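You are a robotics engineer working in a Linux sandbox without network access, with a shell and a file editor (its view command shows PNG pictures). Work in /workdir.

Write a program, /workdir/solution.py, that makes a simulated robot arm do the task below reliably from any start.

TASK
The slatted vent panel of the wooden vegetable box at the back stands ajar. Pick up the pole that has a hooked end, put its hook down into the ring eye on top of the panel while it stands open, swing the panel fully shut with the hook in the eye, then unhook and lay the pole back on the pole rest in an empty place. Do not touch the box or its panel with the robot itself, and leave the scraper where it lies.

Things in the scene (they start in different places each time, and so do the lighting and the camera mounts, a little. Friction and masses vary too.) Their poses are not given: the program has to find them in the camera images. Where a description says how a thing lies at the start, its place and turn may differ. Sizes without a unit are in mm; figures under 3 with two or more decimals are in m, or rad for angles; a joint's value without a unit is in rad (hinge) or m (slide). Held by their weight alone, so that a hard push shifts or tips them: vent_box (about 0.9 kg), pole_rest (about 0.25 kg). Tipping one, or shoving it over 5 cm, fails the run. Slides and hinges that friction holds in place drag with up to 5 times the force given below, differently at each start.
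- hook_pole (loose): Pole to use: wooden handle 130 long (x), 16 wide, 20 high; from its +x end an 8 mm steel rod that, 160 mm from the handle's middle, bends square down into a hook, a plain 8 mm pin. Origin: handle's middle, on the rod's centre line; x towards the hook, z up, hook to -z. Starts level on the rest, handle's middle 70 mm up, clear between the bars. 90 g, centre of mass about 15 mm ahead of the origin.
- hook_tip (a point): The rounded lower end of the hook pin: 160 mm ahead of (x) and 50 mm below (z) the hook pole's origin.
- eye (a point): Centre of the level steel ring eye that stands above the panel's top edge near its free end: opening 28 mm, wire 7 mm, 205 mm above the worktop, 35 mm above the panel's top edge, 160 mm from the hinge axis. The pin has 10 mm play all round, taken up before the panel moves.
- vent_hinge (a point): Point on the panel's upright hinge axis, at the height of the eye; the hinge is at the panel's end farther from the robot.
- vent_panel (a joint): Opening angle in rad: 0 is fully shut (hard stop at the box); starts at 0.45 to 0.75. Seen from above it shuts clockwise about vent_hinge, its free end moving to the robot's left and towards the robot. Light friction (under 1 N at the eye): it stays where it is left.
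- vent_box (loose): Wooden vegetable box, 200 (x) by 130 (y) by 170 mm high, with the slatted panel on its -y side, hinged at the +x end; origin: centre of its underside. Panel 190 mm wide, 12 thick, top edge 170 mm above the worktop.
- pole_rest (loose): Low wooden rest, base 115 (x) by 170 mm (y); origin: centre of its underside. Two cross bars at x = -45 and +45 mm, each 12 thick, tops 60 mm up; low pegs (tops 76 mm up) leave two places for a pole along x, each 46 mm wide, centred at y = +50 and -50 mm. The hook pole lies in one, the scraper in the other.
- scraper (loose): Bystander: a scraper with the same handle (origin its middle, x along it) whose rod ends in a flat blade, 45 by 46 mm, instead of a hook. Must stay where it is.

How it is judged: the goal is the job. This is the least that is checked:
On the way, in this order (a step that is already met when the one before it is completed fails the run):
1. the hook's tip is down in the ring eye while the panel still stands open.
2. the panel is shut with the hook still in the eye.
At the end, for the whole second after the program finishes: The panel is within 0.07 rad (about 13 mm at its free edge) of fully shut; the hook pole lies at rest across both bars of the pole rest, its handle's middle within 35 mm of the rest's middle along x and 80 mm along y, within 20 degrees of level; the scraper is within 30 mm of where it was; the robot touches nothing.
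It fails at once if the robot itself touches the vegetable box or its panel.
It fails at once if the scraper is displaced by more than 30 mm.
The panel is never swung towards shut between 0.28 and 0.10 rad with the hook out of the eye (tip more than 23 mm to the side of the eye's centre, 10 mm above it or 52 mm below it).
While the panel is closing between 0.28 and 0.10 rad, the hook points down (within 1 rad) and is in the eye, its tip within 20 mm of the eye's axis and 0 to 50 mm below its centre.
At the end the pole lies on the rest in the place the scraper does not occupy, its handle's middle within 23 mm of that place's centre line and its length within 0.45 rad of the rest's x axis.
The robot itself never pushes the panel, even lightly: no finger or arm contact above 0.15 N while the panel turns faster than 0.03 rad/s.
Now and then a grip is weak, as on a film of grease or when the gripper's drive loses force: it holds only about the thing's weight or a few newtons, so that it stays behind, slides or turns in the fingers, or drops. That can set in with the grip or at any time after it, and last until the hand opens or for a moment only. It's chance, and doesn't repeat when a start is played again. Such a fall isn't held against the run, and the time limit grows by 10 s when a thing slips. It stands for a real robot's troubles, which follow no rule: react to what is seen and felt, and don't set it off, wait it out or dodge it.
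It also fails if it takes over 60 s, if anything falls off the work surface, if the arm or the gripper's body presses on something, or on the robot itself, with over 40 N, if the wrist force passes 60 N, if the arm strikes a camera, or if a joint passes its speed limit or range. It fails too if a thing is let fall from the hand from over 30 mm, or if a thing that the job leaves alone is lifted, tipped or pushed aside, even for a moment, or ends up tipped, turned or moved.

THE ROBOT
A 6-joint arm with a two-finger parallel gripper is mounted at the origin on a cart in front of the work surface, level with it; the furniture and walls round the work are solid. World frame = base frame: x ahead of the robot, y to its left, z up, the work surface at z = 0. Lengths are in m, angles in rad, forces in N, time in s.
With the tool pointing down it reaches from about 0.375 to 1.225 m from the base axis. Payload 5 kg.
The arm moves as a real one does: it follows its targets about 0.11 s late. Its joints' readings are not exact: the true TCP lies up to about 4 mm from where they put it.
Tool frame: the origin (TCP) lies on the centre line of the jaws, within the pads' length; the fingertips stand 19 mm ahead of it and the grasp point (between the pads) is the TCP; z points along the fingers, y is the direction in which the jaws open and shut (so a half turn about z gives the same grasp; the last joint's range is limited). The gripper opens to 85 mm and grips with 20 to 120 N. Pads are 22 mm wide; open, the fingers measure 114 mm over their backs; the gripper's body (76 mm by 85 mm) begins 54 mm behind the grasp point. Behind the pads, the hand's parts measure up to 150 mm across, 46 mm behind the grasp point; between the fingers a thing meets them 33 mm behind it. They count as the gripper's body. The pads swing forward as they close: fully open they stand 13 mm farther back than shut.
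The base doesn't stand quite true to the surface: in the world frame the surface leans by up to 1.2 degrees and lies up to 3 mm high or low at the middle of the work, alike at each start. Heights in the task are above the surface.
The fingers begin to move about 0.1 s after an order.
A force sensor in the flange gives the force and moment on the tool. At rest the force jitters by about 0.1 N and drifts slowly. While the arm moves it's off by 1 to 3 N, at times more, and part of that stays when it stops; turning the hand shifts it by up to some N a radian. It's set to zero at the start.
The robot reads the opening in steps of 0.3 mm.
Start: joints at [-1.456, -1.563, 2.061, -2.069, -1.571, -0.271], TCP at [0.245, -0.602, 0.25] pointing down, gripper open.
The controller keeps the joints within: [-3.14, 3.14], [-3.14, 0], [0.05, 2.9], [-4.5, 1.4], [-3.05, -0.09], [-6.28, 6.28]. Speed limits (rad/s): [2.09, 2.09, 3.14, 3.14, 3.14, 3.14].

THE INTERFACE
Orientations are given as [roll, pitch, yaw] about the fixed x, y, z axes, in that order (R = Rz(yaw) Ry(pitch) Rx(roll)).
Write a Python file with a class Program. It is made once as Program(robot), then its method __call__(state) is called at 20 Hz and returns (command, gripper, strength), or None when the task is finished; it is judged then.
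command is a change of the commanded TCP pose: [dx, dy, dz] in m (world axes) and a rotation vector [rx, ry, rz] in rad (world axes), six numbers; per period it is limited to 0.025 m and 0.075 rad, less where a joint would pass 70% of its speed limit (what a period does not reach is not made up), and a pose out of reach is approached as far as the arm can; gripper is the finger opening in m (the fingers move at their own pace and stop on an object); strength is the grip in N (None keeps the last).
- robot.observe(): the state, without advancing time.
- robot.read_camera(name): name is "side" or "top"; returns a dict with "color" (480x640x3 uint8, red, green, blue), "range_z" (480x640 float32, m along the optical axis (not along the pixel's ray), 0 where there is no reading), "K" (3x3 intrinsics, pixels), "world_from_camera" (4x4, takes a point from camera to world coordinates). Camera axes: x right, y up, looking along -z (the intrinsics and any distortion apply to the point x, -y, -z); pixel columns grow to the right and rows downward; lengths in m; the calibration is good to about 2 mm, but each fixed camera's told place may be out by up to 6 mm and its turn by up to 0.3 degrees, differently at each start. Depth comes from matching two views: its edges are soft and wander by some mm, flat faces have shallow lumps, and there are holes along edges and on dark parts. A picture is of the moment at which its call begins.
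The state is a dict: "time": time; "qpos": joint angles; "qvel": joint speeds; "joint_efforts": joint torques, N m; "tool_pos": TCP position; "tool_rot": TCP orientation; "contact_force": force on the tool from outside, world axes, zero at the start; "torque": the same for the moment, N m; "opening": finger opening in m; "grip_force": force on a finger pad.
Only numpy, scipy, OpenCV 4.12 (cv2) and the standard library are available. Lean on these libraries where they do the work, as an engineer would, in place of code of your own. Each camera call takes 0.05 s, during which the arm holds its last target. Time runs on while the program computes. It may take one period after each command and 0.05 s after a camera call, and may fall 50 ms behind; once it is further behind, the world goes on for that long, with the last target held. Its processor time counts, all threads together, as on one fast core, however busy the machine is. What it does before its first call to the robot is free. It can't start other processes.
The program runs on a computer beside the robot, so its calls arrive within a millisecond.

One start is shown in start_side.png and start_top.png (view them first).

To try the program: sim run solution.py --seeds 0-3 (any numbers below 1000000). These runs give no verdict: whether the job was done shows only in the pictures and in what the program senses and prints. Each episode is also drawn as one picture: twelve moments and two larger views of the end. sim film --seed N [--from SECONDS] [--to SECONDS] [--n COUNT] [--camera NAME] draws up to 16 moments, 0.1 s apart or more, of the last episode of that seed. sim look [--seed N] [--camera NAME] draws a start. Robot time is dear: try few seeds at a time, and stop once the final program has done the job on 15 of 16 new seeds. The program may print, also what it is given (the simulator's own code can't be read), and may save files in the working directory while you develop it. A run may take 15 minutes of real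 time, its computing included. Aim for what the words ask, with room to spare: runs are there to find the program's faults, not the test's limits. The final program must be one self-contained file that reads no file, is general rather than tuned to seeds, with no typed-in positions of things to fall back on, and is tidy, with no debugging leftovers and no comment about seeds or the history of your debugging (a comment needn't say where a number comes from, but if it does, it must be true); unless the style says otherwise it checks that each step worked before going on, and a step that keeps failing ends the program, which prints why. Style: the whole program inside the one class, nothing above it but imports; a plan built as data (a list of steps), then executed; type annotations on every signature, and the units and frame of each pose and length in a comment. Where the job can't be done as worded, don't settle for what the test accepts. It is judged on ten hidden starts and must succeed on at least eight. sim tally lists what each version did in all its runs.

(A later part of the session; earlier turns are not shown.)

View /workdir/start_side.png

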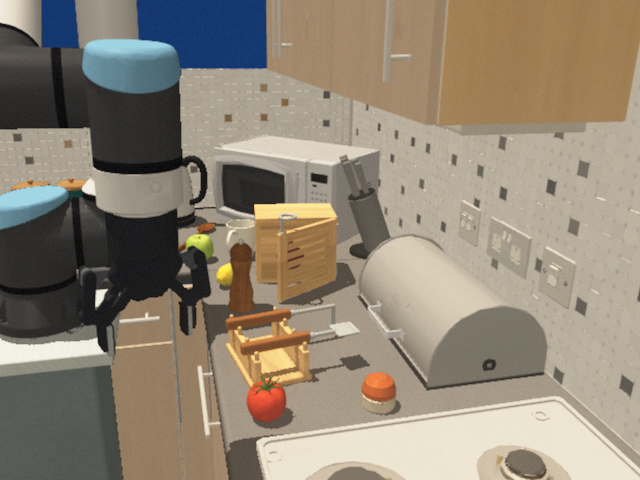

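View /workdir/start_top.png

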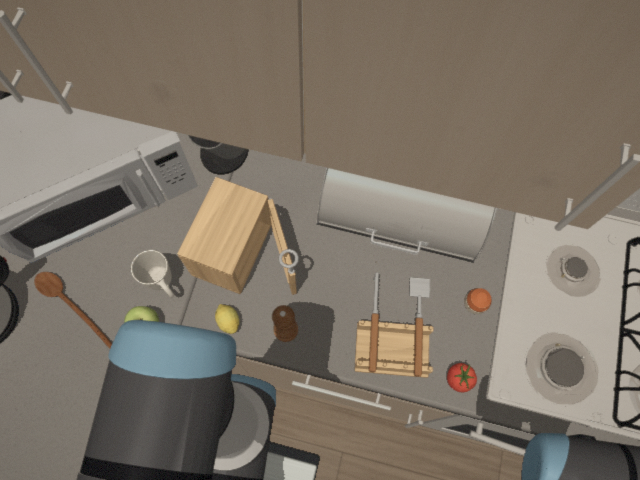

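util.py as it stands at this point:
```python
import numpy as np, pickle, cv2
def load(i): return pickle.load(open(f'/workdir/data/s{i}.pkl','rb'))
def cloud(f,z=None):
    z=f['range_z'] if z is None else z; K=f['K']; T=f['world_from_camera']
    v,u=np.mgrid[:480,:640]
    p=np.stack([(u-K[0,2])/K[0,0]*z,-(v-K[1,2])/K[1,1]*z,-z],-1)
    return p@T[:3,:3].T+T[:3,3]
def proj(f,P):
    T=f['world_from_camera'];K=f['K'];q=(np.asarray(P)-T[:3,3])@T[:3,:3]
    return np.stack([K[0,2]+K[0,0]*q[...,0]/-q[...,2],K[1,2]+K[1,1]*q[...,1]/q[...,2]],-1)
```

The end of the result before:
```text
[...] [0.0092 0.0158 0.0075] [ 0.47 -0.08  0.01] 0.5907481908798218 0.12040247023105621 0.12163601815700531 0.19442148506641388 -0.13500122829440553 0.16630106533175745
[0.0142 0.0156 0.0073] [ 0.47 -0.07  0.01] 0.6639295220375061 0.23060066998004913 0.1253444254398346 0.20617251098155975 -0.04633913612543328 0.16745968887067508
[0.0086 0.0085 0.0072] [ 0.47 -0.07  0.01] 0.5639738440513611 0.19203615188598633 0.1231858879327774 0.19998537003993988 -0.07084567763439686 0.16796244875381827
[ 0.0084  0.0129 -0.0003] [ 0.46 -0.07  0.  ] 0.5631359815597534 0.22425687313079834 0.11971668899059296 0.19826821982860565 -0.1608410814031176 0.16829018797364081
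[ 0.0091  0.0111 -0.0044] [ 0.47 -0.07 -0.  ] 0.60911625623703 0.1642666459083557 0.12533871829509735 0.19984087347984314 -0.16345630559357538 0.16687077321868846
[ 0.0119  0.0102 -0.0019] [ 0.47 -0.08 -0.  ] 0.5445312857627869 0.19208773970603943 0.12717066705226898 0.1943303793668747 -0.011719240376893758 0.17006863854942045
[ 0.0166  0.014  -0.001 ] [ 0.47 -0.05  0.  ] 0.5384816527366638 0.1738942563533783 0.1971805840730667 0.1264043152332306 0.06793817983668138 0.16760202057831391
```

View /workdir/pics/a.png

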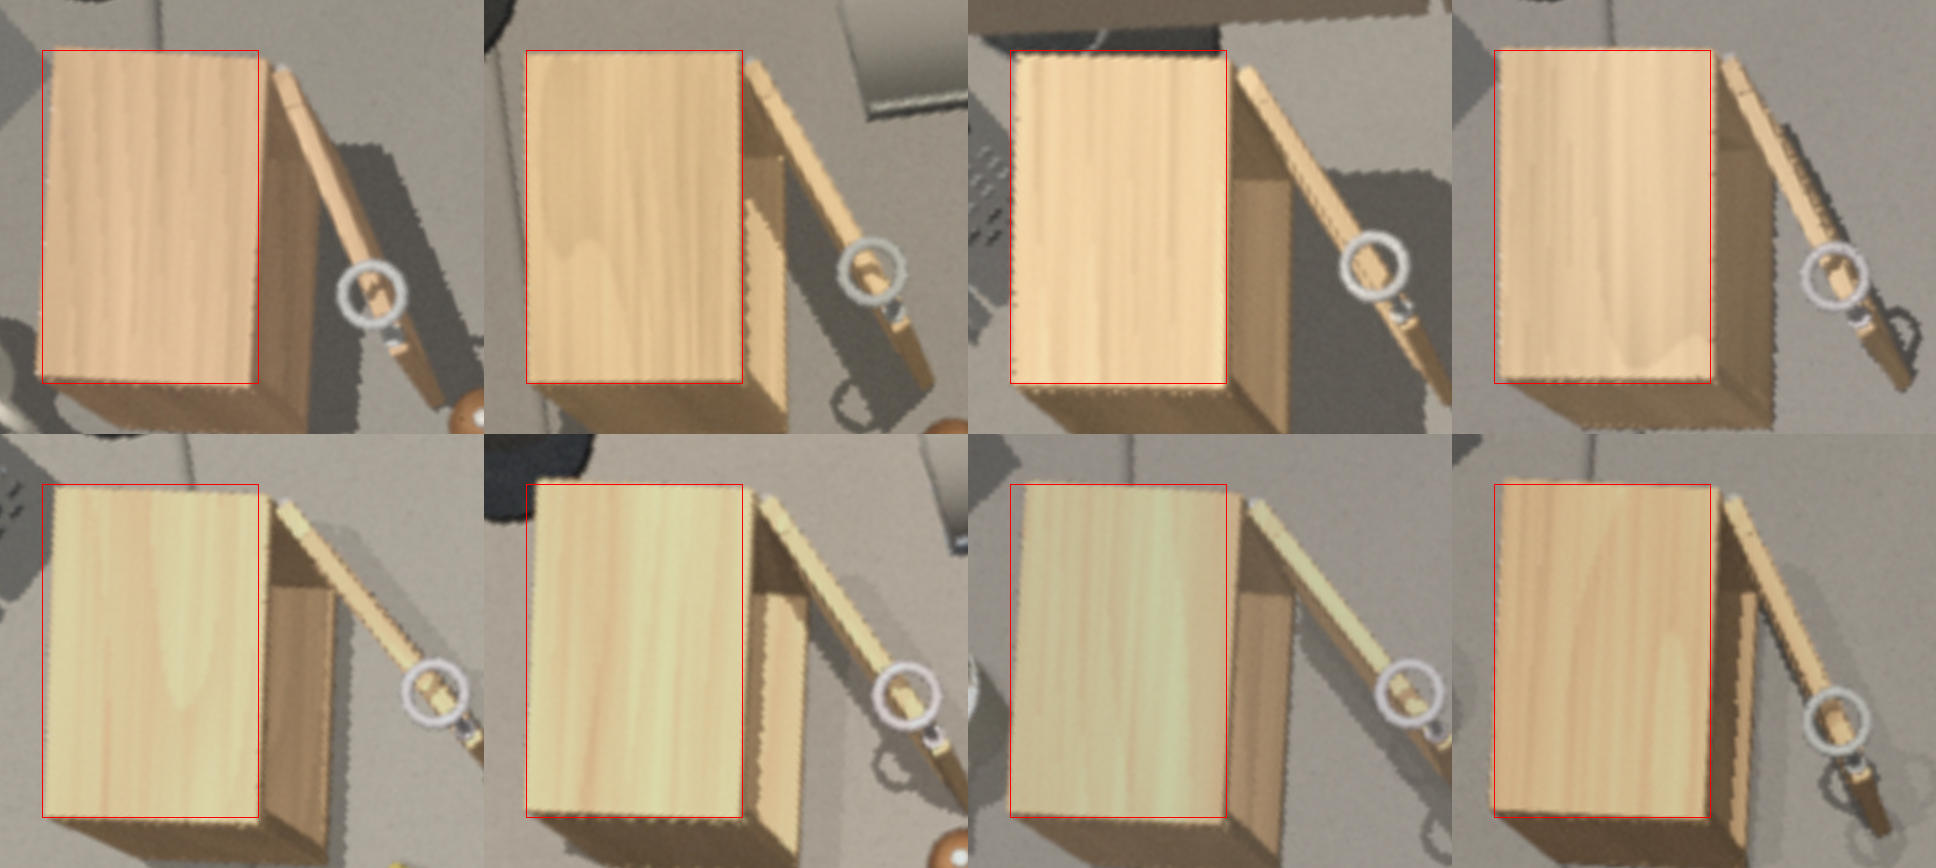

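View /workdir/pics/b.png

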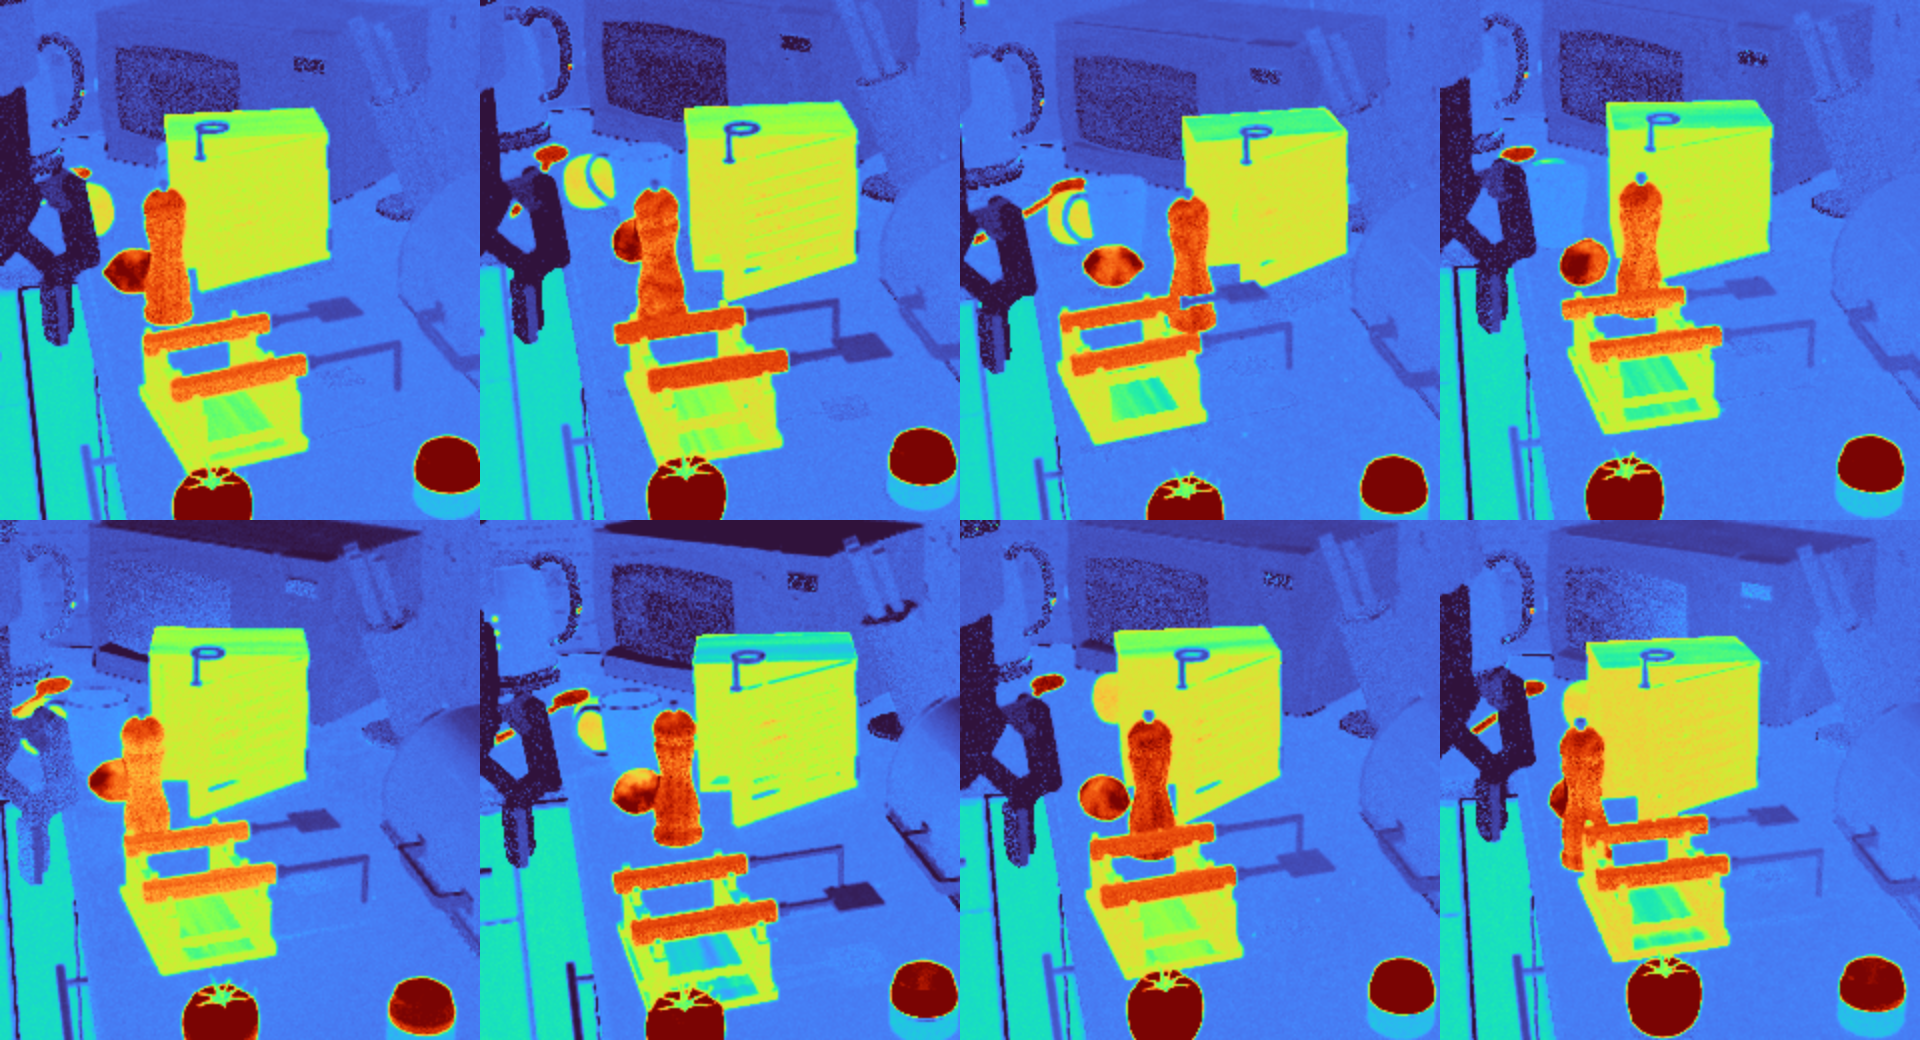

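```bash
cd /workdir; cat > vis.py <<'E'
import itertools
from dataclasses import dataclass
from typing import Any, Callable, Generator, Optional, Sequence

import cv2
import numpy as np
from scipy.optimize import differential_evolution, least_squares
from scipy.spatial.transform import Rotation


class Program:
    class Failed(Exception):
        """A step did not have the effect it should have."""

    @dataclass
    class View:
        eye: np.ndarray
        projection: np.ndarray
        features: np.ndarray
        points: np.ndarray

    @dataclass
    class Solid:
        corners: np.ndarray
        radius: float
        contrast: tuple

    HINGE = np.array([0.095, -0.072, 0.205])
    EYE_RADIUS = 0.160

    def __init__(self, robot: Any) -> None:
        self.robot = robot
        self.surface = np.eye(4)
        self.shift = {"top": np.zeros(3), "side": np.zeros(3)}
        self.white = {}
        steel, brown, pale, lid = (-8.0, 0.0, 2.0), (4.0, 0.0, 0.0), (4.0, 0.0, 0.0), (2.5, 2.5, 0.0)
        turn = np.linspace(0, 2 * np.pi, 17)
        circle = 0.0178 * np.c_[np.cos(turn), np.sin(turn), 0 * turn]
        self.ring_model = [self.Solid(circle[i:i + 2], 0.0035, steel) for i in range(16)]
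        self.lid_model = [self.Solid(self.cuboid((0, 0, 0.170), (0.200, 0.130, 0)), 0.0, lid)]
        self.handle_model = [self.Solid(self.cuboid((0, 0, 0), (0.126, 0.012, 0.016)), 0.002, brown)]
        self.pole_model = self.handle_model + [
            self.Solid(np.array([[0.070, 0, 0], [0.160, 0, 0]]), 0.004, steel),
            self.Solid(np.array([[0.160, 0, 0], [0.160, 0, -0.048]]), 0.004, steel)]
        self.rest_model = [self.Solid(self.cuboid((0, 0, 0.005), (0.115, 0.170, 0.010)), 0.0, pale)]

    @staticmethod
    def cuboid(centre, size):
        return np.array(centre) + np.array(list(itertools.product((-0.5, 0.5), repeat=3))) * size

    @staticmethod
    def pose(position, yaw=0.0, pitch=0.0, roll=0.0):
        matrix = np.eye(4)
        matrix[:3, :3] = Rotation.from_euler("xyz", [roll, pitch, yaw]).as_matrix()
        matrix[:3, 3] = position
        return matrix

    @staticmethod
    def apply(matrix, points):
        return np.asarray(points) @ matrix[:3, :3].T + matrix[:3, 3]

    @staticmethod
    def yaw(pose):
        return float(np.arctan2(pose[1, 0], pose[0, 0]))

    def pixels(self, view, points):
        image = self.apply(view.projection, points)
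        return (image[..., :2] / image[..., 2:]).astype(np.float32)

    def sample(self, view, points):
        return cv2.remap(view.features, self.pixels(view, points), None, cv2.INTER_LINEAR, borderMode=cv2.BORDER_REPLICATE)

    def cloud(self, shot):
        rows, columns = np.indices(shot["range_z"].shape, dtype=np.float32)
        depth = np.where(shot["range_z"] > 0, shot["range_z"], np.nan)
        k = shot["K"]
        return self.apply(shot["world_from_camera"], np.dstack([(columns - k[0, 2]) / k[0, 0] * depth, (k[1, 2] - rows) / k[1, 1] * depth, -depth]))

    def calibrate(self):
        for name in ("side", "top"):
            shot = self.robot.read_camera(name)
            points, colour = self.cloud(shot)[::3, ::3], shot["color"][::3, ::3] + 4.0
            near = (np.abs(points[..., 2]) < 0.025) & (np.hypot(points[..., 0], points[..., 1]) < 0.9)
            self.white[name] = np.median(colour[near], axis=0)
        plain = points[near & (np.abs(np.log(colour / self.white["top"])).max(axis=2) < 0.15)]
        middle = np.r_[np.median(plain[:, :2], axis=0), 0.0]
        design = np.c_[(plain - middle)[:, :2], np.ones(len(plain))]
        def misfit(plane): return design @ plane - plain[:, 2]
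        slope_x, slope_y, height = least_squares(misfit, np.zeros(3), loss="cauchy", f_scale=0.004).x
        print(np.round([slope_x, slope_y, height],4), middle.round(2))
        self.surface = self.pose(middle, pitch=-slope_x, roll=slope_y) @ self.pose(-middle)
        self.shift["top"] = np.array([0, 0, -height])

    def look(self, name):
        shot = self.robot.read_camera(name)
        from_world = self.pose(self.shift[name]) @ np.linalg.inv(self.surface)
        camera = from_world @ shot["world_from_camera"]
        colour = cv2.GaussianBlur((shot["color"] + 4.0).astype(np.float32), (3, 3), 0.6) / self.white[name].astype(np.float32)
        features = np.dstack([np.log(colour[..., 0] / colour[..., 2]), colour.mean(axis=2)])
        projection = shot["K"] @ np.diag([1, -1, -1]) @ np.linalg.inv(camera)[:3]
        return self.View(camera[:3, 3], projection, features, self.apply(from_world, self.cloud(shot)))

    def outline(self, view, model, pose):
        eye = self.apply(np.linalg.inv(pose), view.eye)
        inner, outer, contrast = [], [], []
        for solid in model:
            hull = solid.corners[cv2.convexHull(self.pixels(view, self.apply(pose, solid.corners)), returnPoints=False).ravel()]
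            for start, end in zip(hull, np.roll(hull, -1, axis=0)):
                normal = np.cross(end - start, (start - eye) / np.linalg.norm(start - eye))
                length = np.linalg.norm(normal)
                count = int(round(length / 0.004))
                if count:
                    normal /= length
                    edge = start + np.outer((np.arange(count) + 0.5) / count, end - start) + solid.radius * normal
                    inner.append(edge - 0.0025 * normal)
                    outer.append(edge + 0.0025 * normal)
                    contrast.append(np.tile(solid.contrast, (count, 1)))
        return np.vstack(inner), np.vstack(outer), np.vstack(contrast)

    def fit(self, views, model, guess, span):
        outlines = [self.outline(view, model, guess) for view in views]
        free = np.flatnonzero(span)

        def poses(values):
            change = np.zeros((values.shape[1], 6))
            change[:, free] = values.T
            return guess[:3, :3] @ Rotation.from_euler("xyz", change[:, 3:]).as_matrix(), self.apply(guess, change[:, :3])

        def cost(values):
            turns, places = poses(values.reshape(len(free), -1))
            scores = []
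            for view, (inner, outer, contrast) in zip(views, outlines):
                inside, outside = (self.sample(view, side @ turns.transpose(0, 2, 1) + places[:, None]) for side in (inner, outer))
                step = inside - outside
                scores.append(np.tanh(step[..., 0] * contrast[:, 0] + step[..., 1] * contrast[:, 1] + np.abs(step[..., 1]) * contrast[:, 2]))
            return -np.hstack(scores).mean(axis=1)

        best = differential_evolution(cost, [(-span[i], span[i]) for i in free], popsize=20, maxiter=50, tol=0.002, rng=0, polish=False, vectorized=True, updating="deferred", x0=np.zeros(len(free)), recombination=0.9)
        turns, places = poses(best.x[:, None])
        found = self.pose(places[0])
        found[:3, :3] = turns[0]
        return found, float(-best.fun)

    def blobs(self, view, mask, height):
        found = []
        for contour in cv2.findContours(mask.astype(np.uint8), cv2.RETR_EXTERNAL, cv2.CHAIN_APPROX_SIMPLE)[0]:
            if cv2.contourArea(contour) < 100: continue
            plane = np.c_[view.projection[:, :2], view.projection[:, 2] * height + view.projection[:, 3]]
            flat = cv2.perspectiveTransform(contour.astype(np.float32), np.linalg.inv(plane))
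            (x, y), sides, degrees = cv2.minAreaRect(flat)
            yaw = np.radians(degrees) + (np.pi / 2 if sides[0] < sides[1] else 0)
            found.append((self.pose((x, y, height), (yaw + np.pi / 2) % np.pi - np.pi / 2), max(sides), min(sides)))
        return found
E
cat > t1.py <<'E'
from util import *; from vis import Program; import time
class R:
    def __init__(s,d): s.d=d
    def read_camera(s,n): return s.d[n][0]
def draw(p,im,v,model,T,s=3):
    a,b,_=p.outline(v,model,T)
    for u in p.pixels(v,p.apply(T,(a+b)/2)): cv2.circle(im,tuple(((u+.5)*s-.5).round().astype(int).tolist()),1,(255,0,0),-1)
if __name__=='__main__':
  o=[];o2=[];HH=[]
  for i in range(8):
    d=load(i);p=Program(R(d));t=time.process_time();p.calibrate();v=p.look('top');sv=p.look('side');print('t',time.process_time()-t)
    C=v.features[...,0];Z=v.points[...,2]
    m=((abs(Z-.17)<.012)&(C>.1)&(C<.55)).astype(np.uint8)
    m=cv2.morphologyEx(cv2.morphologyEx(m,cv2.MORPH_CLOSE,np.ones((3,3))),cv2.MORPH_OPEN,np.ones((13,13)))
    T,l,w=min(p.blobs(v,m,.17),key=lambda b:abs(b[1]-.2)+abs(b[2]-.13));T[2,3]=0
    t=time.process_time();box,q=p.fit([v],p.lid_model,T,(.015,.015,0,0,0,.12));print('box',box[:2,3].round(3),round(p.yaw(box),3),q,time.process_time()-t)
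    best=max((p.fit([v],p.ring_model,box@p.pose(p.HINGE,a)@p.pose((-.16,0,0)),(.01,.02,0,0,0,0)) for a in (.45,.6,.75)),key=lambda r:r[1])
    e=p.apply(np.linalg.inv(box),best[0][:3,3]);HH.append(e);print('eye',best[0][:3,3].round(3),best[1],np.linalg.norm(e-p.HINGE),time.process_time()-t)
    eye=p.pose(best[0][:3,3]); se,q=p.fit([sv],p.ring_model,eye,(.02,0,.02,0,0,0));print('side',(se-eye)[:3,3].round(4),q)
    p.shift['side']+=(eye-se)[:3,3]; sv=p.look('side')
    im=cv2.resize(d['top'][0]['color'][...,::-1],None,fx=3,fy=3,interpolation=cv2.INTER_CUBIC)
    im2=cv2.resize(d['side'][0]['color'][...,::-1],None,fx=3,fy=3,interpolation=cv2.INTER_CUBIC)
    draw(p,im,v,p.lid_model,box);draw(p,im,v,p.ring_model,eye);draw(p,im2,sv,p.ring_model,eye);draw(p,im2,sv,p.lid_model,box)
    for T,l,w in p.blobs(v,cv2.morphologyEx((C>.53).astype(np.uint8),cv2.MORPH_OPEN,np.ones((3,3))),.07):
        if .11<l<.15 and w<.035:
            t=time.process_time();H,q=p.fit([v],p.pole_model,T,(.01,.005,0,0,0,.05));H2,q2=p.fit([v,sv],p.pole_model,H,(.015,.015,.015,0,.2,.03))
            print(' pole',round(l,3),round(w,3),H[:3,3].round(3),round(q,2),(H2-H)[:3,3].round(4),H2[2,0].round(3),round(q2,2),time.process_time()-t)
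            draw(p,im,v,p.pole_model,H);draw(p,im2,sv,p.pole_model,H2)
    for T,l,w in p.blobs(v,cv2.morphologyEx((C>.12).astype(np.uint8),cv2.MORPH_OPEN,np.ones((15,15))),.01):
        if .16<l<.2 and .1<w<.16:
            T=T@p.pose((0,0,-.01),np.pi/2*(1 if p.yaw(T)<0 else -1));Rs,q=p.fit([v],p.rest_model,T,(.015,.015,0,0,0,.08));print(' rest',l,w,Rs[:2,3].round(3),(Rs-T)[:2,3].round(4),q);draw(p,im,v,p.rest_model,Rs);draw(p,im2,sv,p.rest_model,Rs)
    o.append(im[450:1200,480:1440]);o2.append(im2[500:1200,600:1200])
  cv2.imwrite('pics/a.png',np.vstack([np.hstack(o[:2]),np.hstack(o[4:6])]))
  cv2.imwrite('pics/b.png',np.vstack([np.hstack(o2[:3]),np.hstack(o2[4:7])]))
  print(np.round(HH,4))
E
OMP_NUM_THREADS=1 python3 t1.py
```

View /workdir/pics/a.png

View /workdir/pics/b.png

```text
[0.0105 0.0155 0.0079] [0.44 0.04 0.  ]
t 0.195023642
box [0.568 0.197] -0.125 0.7498028241180866 0.03547147100000003
eye [0.504 0.063 0.205] 0.9354488733231419 0.15798728654978553 0.10008134300000004
side [-0.0031  0.     -0.0014] 0.7954566306674442
 pole 0.11 0.009 [0.293 0.399 0.07 ] 0.36 [ 0.0049  0.0095 -0.0031] -0.177 0.27 0.149392486
 rest 0.1704951971769333 0.12120607495307922 [ 0.444 -0.251] [-0.0002 -0.0008] 0.6140066955088725
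[0.0096 0.0189 0.01  ] [0.43 0.15 0.  ]
t 0.17316857099999994
box [0.591 0.123] -0.126 0.7370136970441794 0.04311948799999987
eye [ 0.53  -0.019  0.205] 0.8728591059792814 0.15762269166710396 0.11660305999999987
side [ 0.0125  0.     -0.0041] 0.86591649053887
 pole 0.124 0.014 [ 0.446 -0.304  0.07 ] 0.53 [-0.0001 -0.0001 -0.0015] -0.001 0.59 0.13986094599999999
 rest 0.17040646076202393 0.1223505511879921 [ 0.437 -0.254] [-0.0001 -0.0008] 0.6363204058928622
[0.0159 0.0192 0.0075] [0.44 0.04 0.  ]
t 0.21871362199999989
box [0.662 0.231] -0.062 0.8278847327203043 0.036580029000000014
eye [0.615 0.074 0.205] 0.9487785809432205 0.15831360613230072 0.11142089300000002
side [-0.0022  0.      0.003 ] 0.7804402571141165
 rest 0.17124968767166138 0.12228607386350632 [ 0.421 -0.153] [-0.0002 -0.0003] 0.6286962039852755
[0.01   0.0128 0.0069] [0.44 0.06 0.  ]
t 0.21325711199999997
box [0.567 0.19 ] -0.073 0.7807924976476696 0.039920793999999926
eye [0.51  0.051 0.205] 0.7892625874867996 0.1582597776545453 0.12211818099999983
side [ 0.0028  0.     -0.0046] 0.7899071131833674
 rest 0.17098020017147064 0.12236712872982025 [ 0.442 -0.205] [-0.0003 -0.0003] 0.5812100239526474
[ 0.0088  0.0156 -0.0002] [0.45 0.04 0.  ]
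t 0.19115659900000015
box [0.56  0.222] -0.195 0.6655734984439797 0.038849410000000084
eye [0.502 0.055 0.205] 0.828022632324075 0.1580594169499872 0.10483059299999997
side [ 0.0035  0.     -0.0013] 0.8242538022363343
 rest 0.16933323442935944 0.12055935710668564 [ 0.443 -0.199] [ 0.0003 -0.0005] 0.503783993777397
[ 0.0096  0.0139 -0.0039] [0.45 0.08 0.  ]
t 0.12786541799999984
box [0.61  0.162] -0.204 0.6650024405798067 0.03797608100000005
eye [0.545 0.004 0.205] 0.8889740245560294 0.158388729493257 0.0967661259999999
side [-0.0033  0.      0.0049] 0.8148907302169539
 pole 0.113 0.008 [0.295 0.407 0.07 ] 0.34 [-0.0013  0.0024 -0.0119] 0.004 0.27 0.22472571899999982
 pole 0.124 0.014 [ 0.433 -0.341  0.07 ] 0.57 [ 0.0006 -0.0002 -0.0018] 0.008 0.61 0.1475564450000002
 pole 0.123 0.014 [ 0.426 -0.241  0.07 ] 0.72 [ 0.0005  0.     -0.0019] 0.02 0.79 0.1618116789999995
 rest 0.1704118847846985 0.12255793809890747 [ 0.428 -0.291] [-0.0012 -0.0014] 0.4449678077555723
[ 0.0146  0.0132 -0.0021] [0.45 0.05 0.  ]
t 0.118415669
box [0.544 0.19 ] -0.077 0.6818915088642461 0.03620322299999934
eye [0.509 0.014 0.205] 0.8622476136636479 0.15804365862986944 0.1075828379999999
side [0.003  0.     0.0017] 0.8087729611768293
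 rest 0.17173680663108826 0.12472747266292572 [ 0.428 -0.231] [-0.0012 -0.0005] 0.5057821341126676
[ 0.0162  0.0165 -0.0009] [0.44 0.06 0.  ]
t 0.18053797199999977
box [0.54  0.174] 0.023 0.7876316320630773 0.03446207200000018
eye [0.498 0.027 0.205] 0.8108489909312042 0.158549919814039 0.09589746099999985
side [-0.0052  0.     -0.0004] 0.806841695665716
 pole 0.125 0.014 [ 0.454 -0.26   0.07 ] 0.68 [-0.0006  0.      0.0016] 0.005 0.73 0.16724219400000084
 pole 0.125 0.016 [ 0.454 -0.159  0.07 ] 0.56 [0.0007 0.0002 0.0008] -0.029 0.55 0.16041611900000063
 rest 0.17002834379673004 0.12184855341911316 [ 0.452 -0.211] [ 0.0006 -0.0008] 0.6330678920565368
[[-0.0468 -0.1418  0.205 ]
 [-0.0432 -0.1479  0.205 ]
 [-0.037  -0.1595  0.205 ]
 [-0.0462 -0.1434  0.205 ]
 [-0.0244 -0.1755  0.205 ]
 [-0.031  -0.168   0.205 ]
 [-0.0218 -0.1784  0.205 ]
 [-0.0454 -0.1456  0.205 ]]
```

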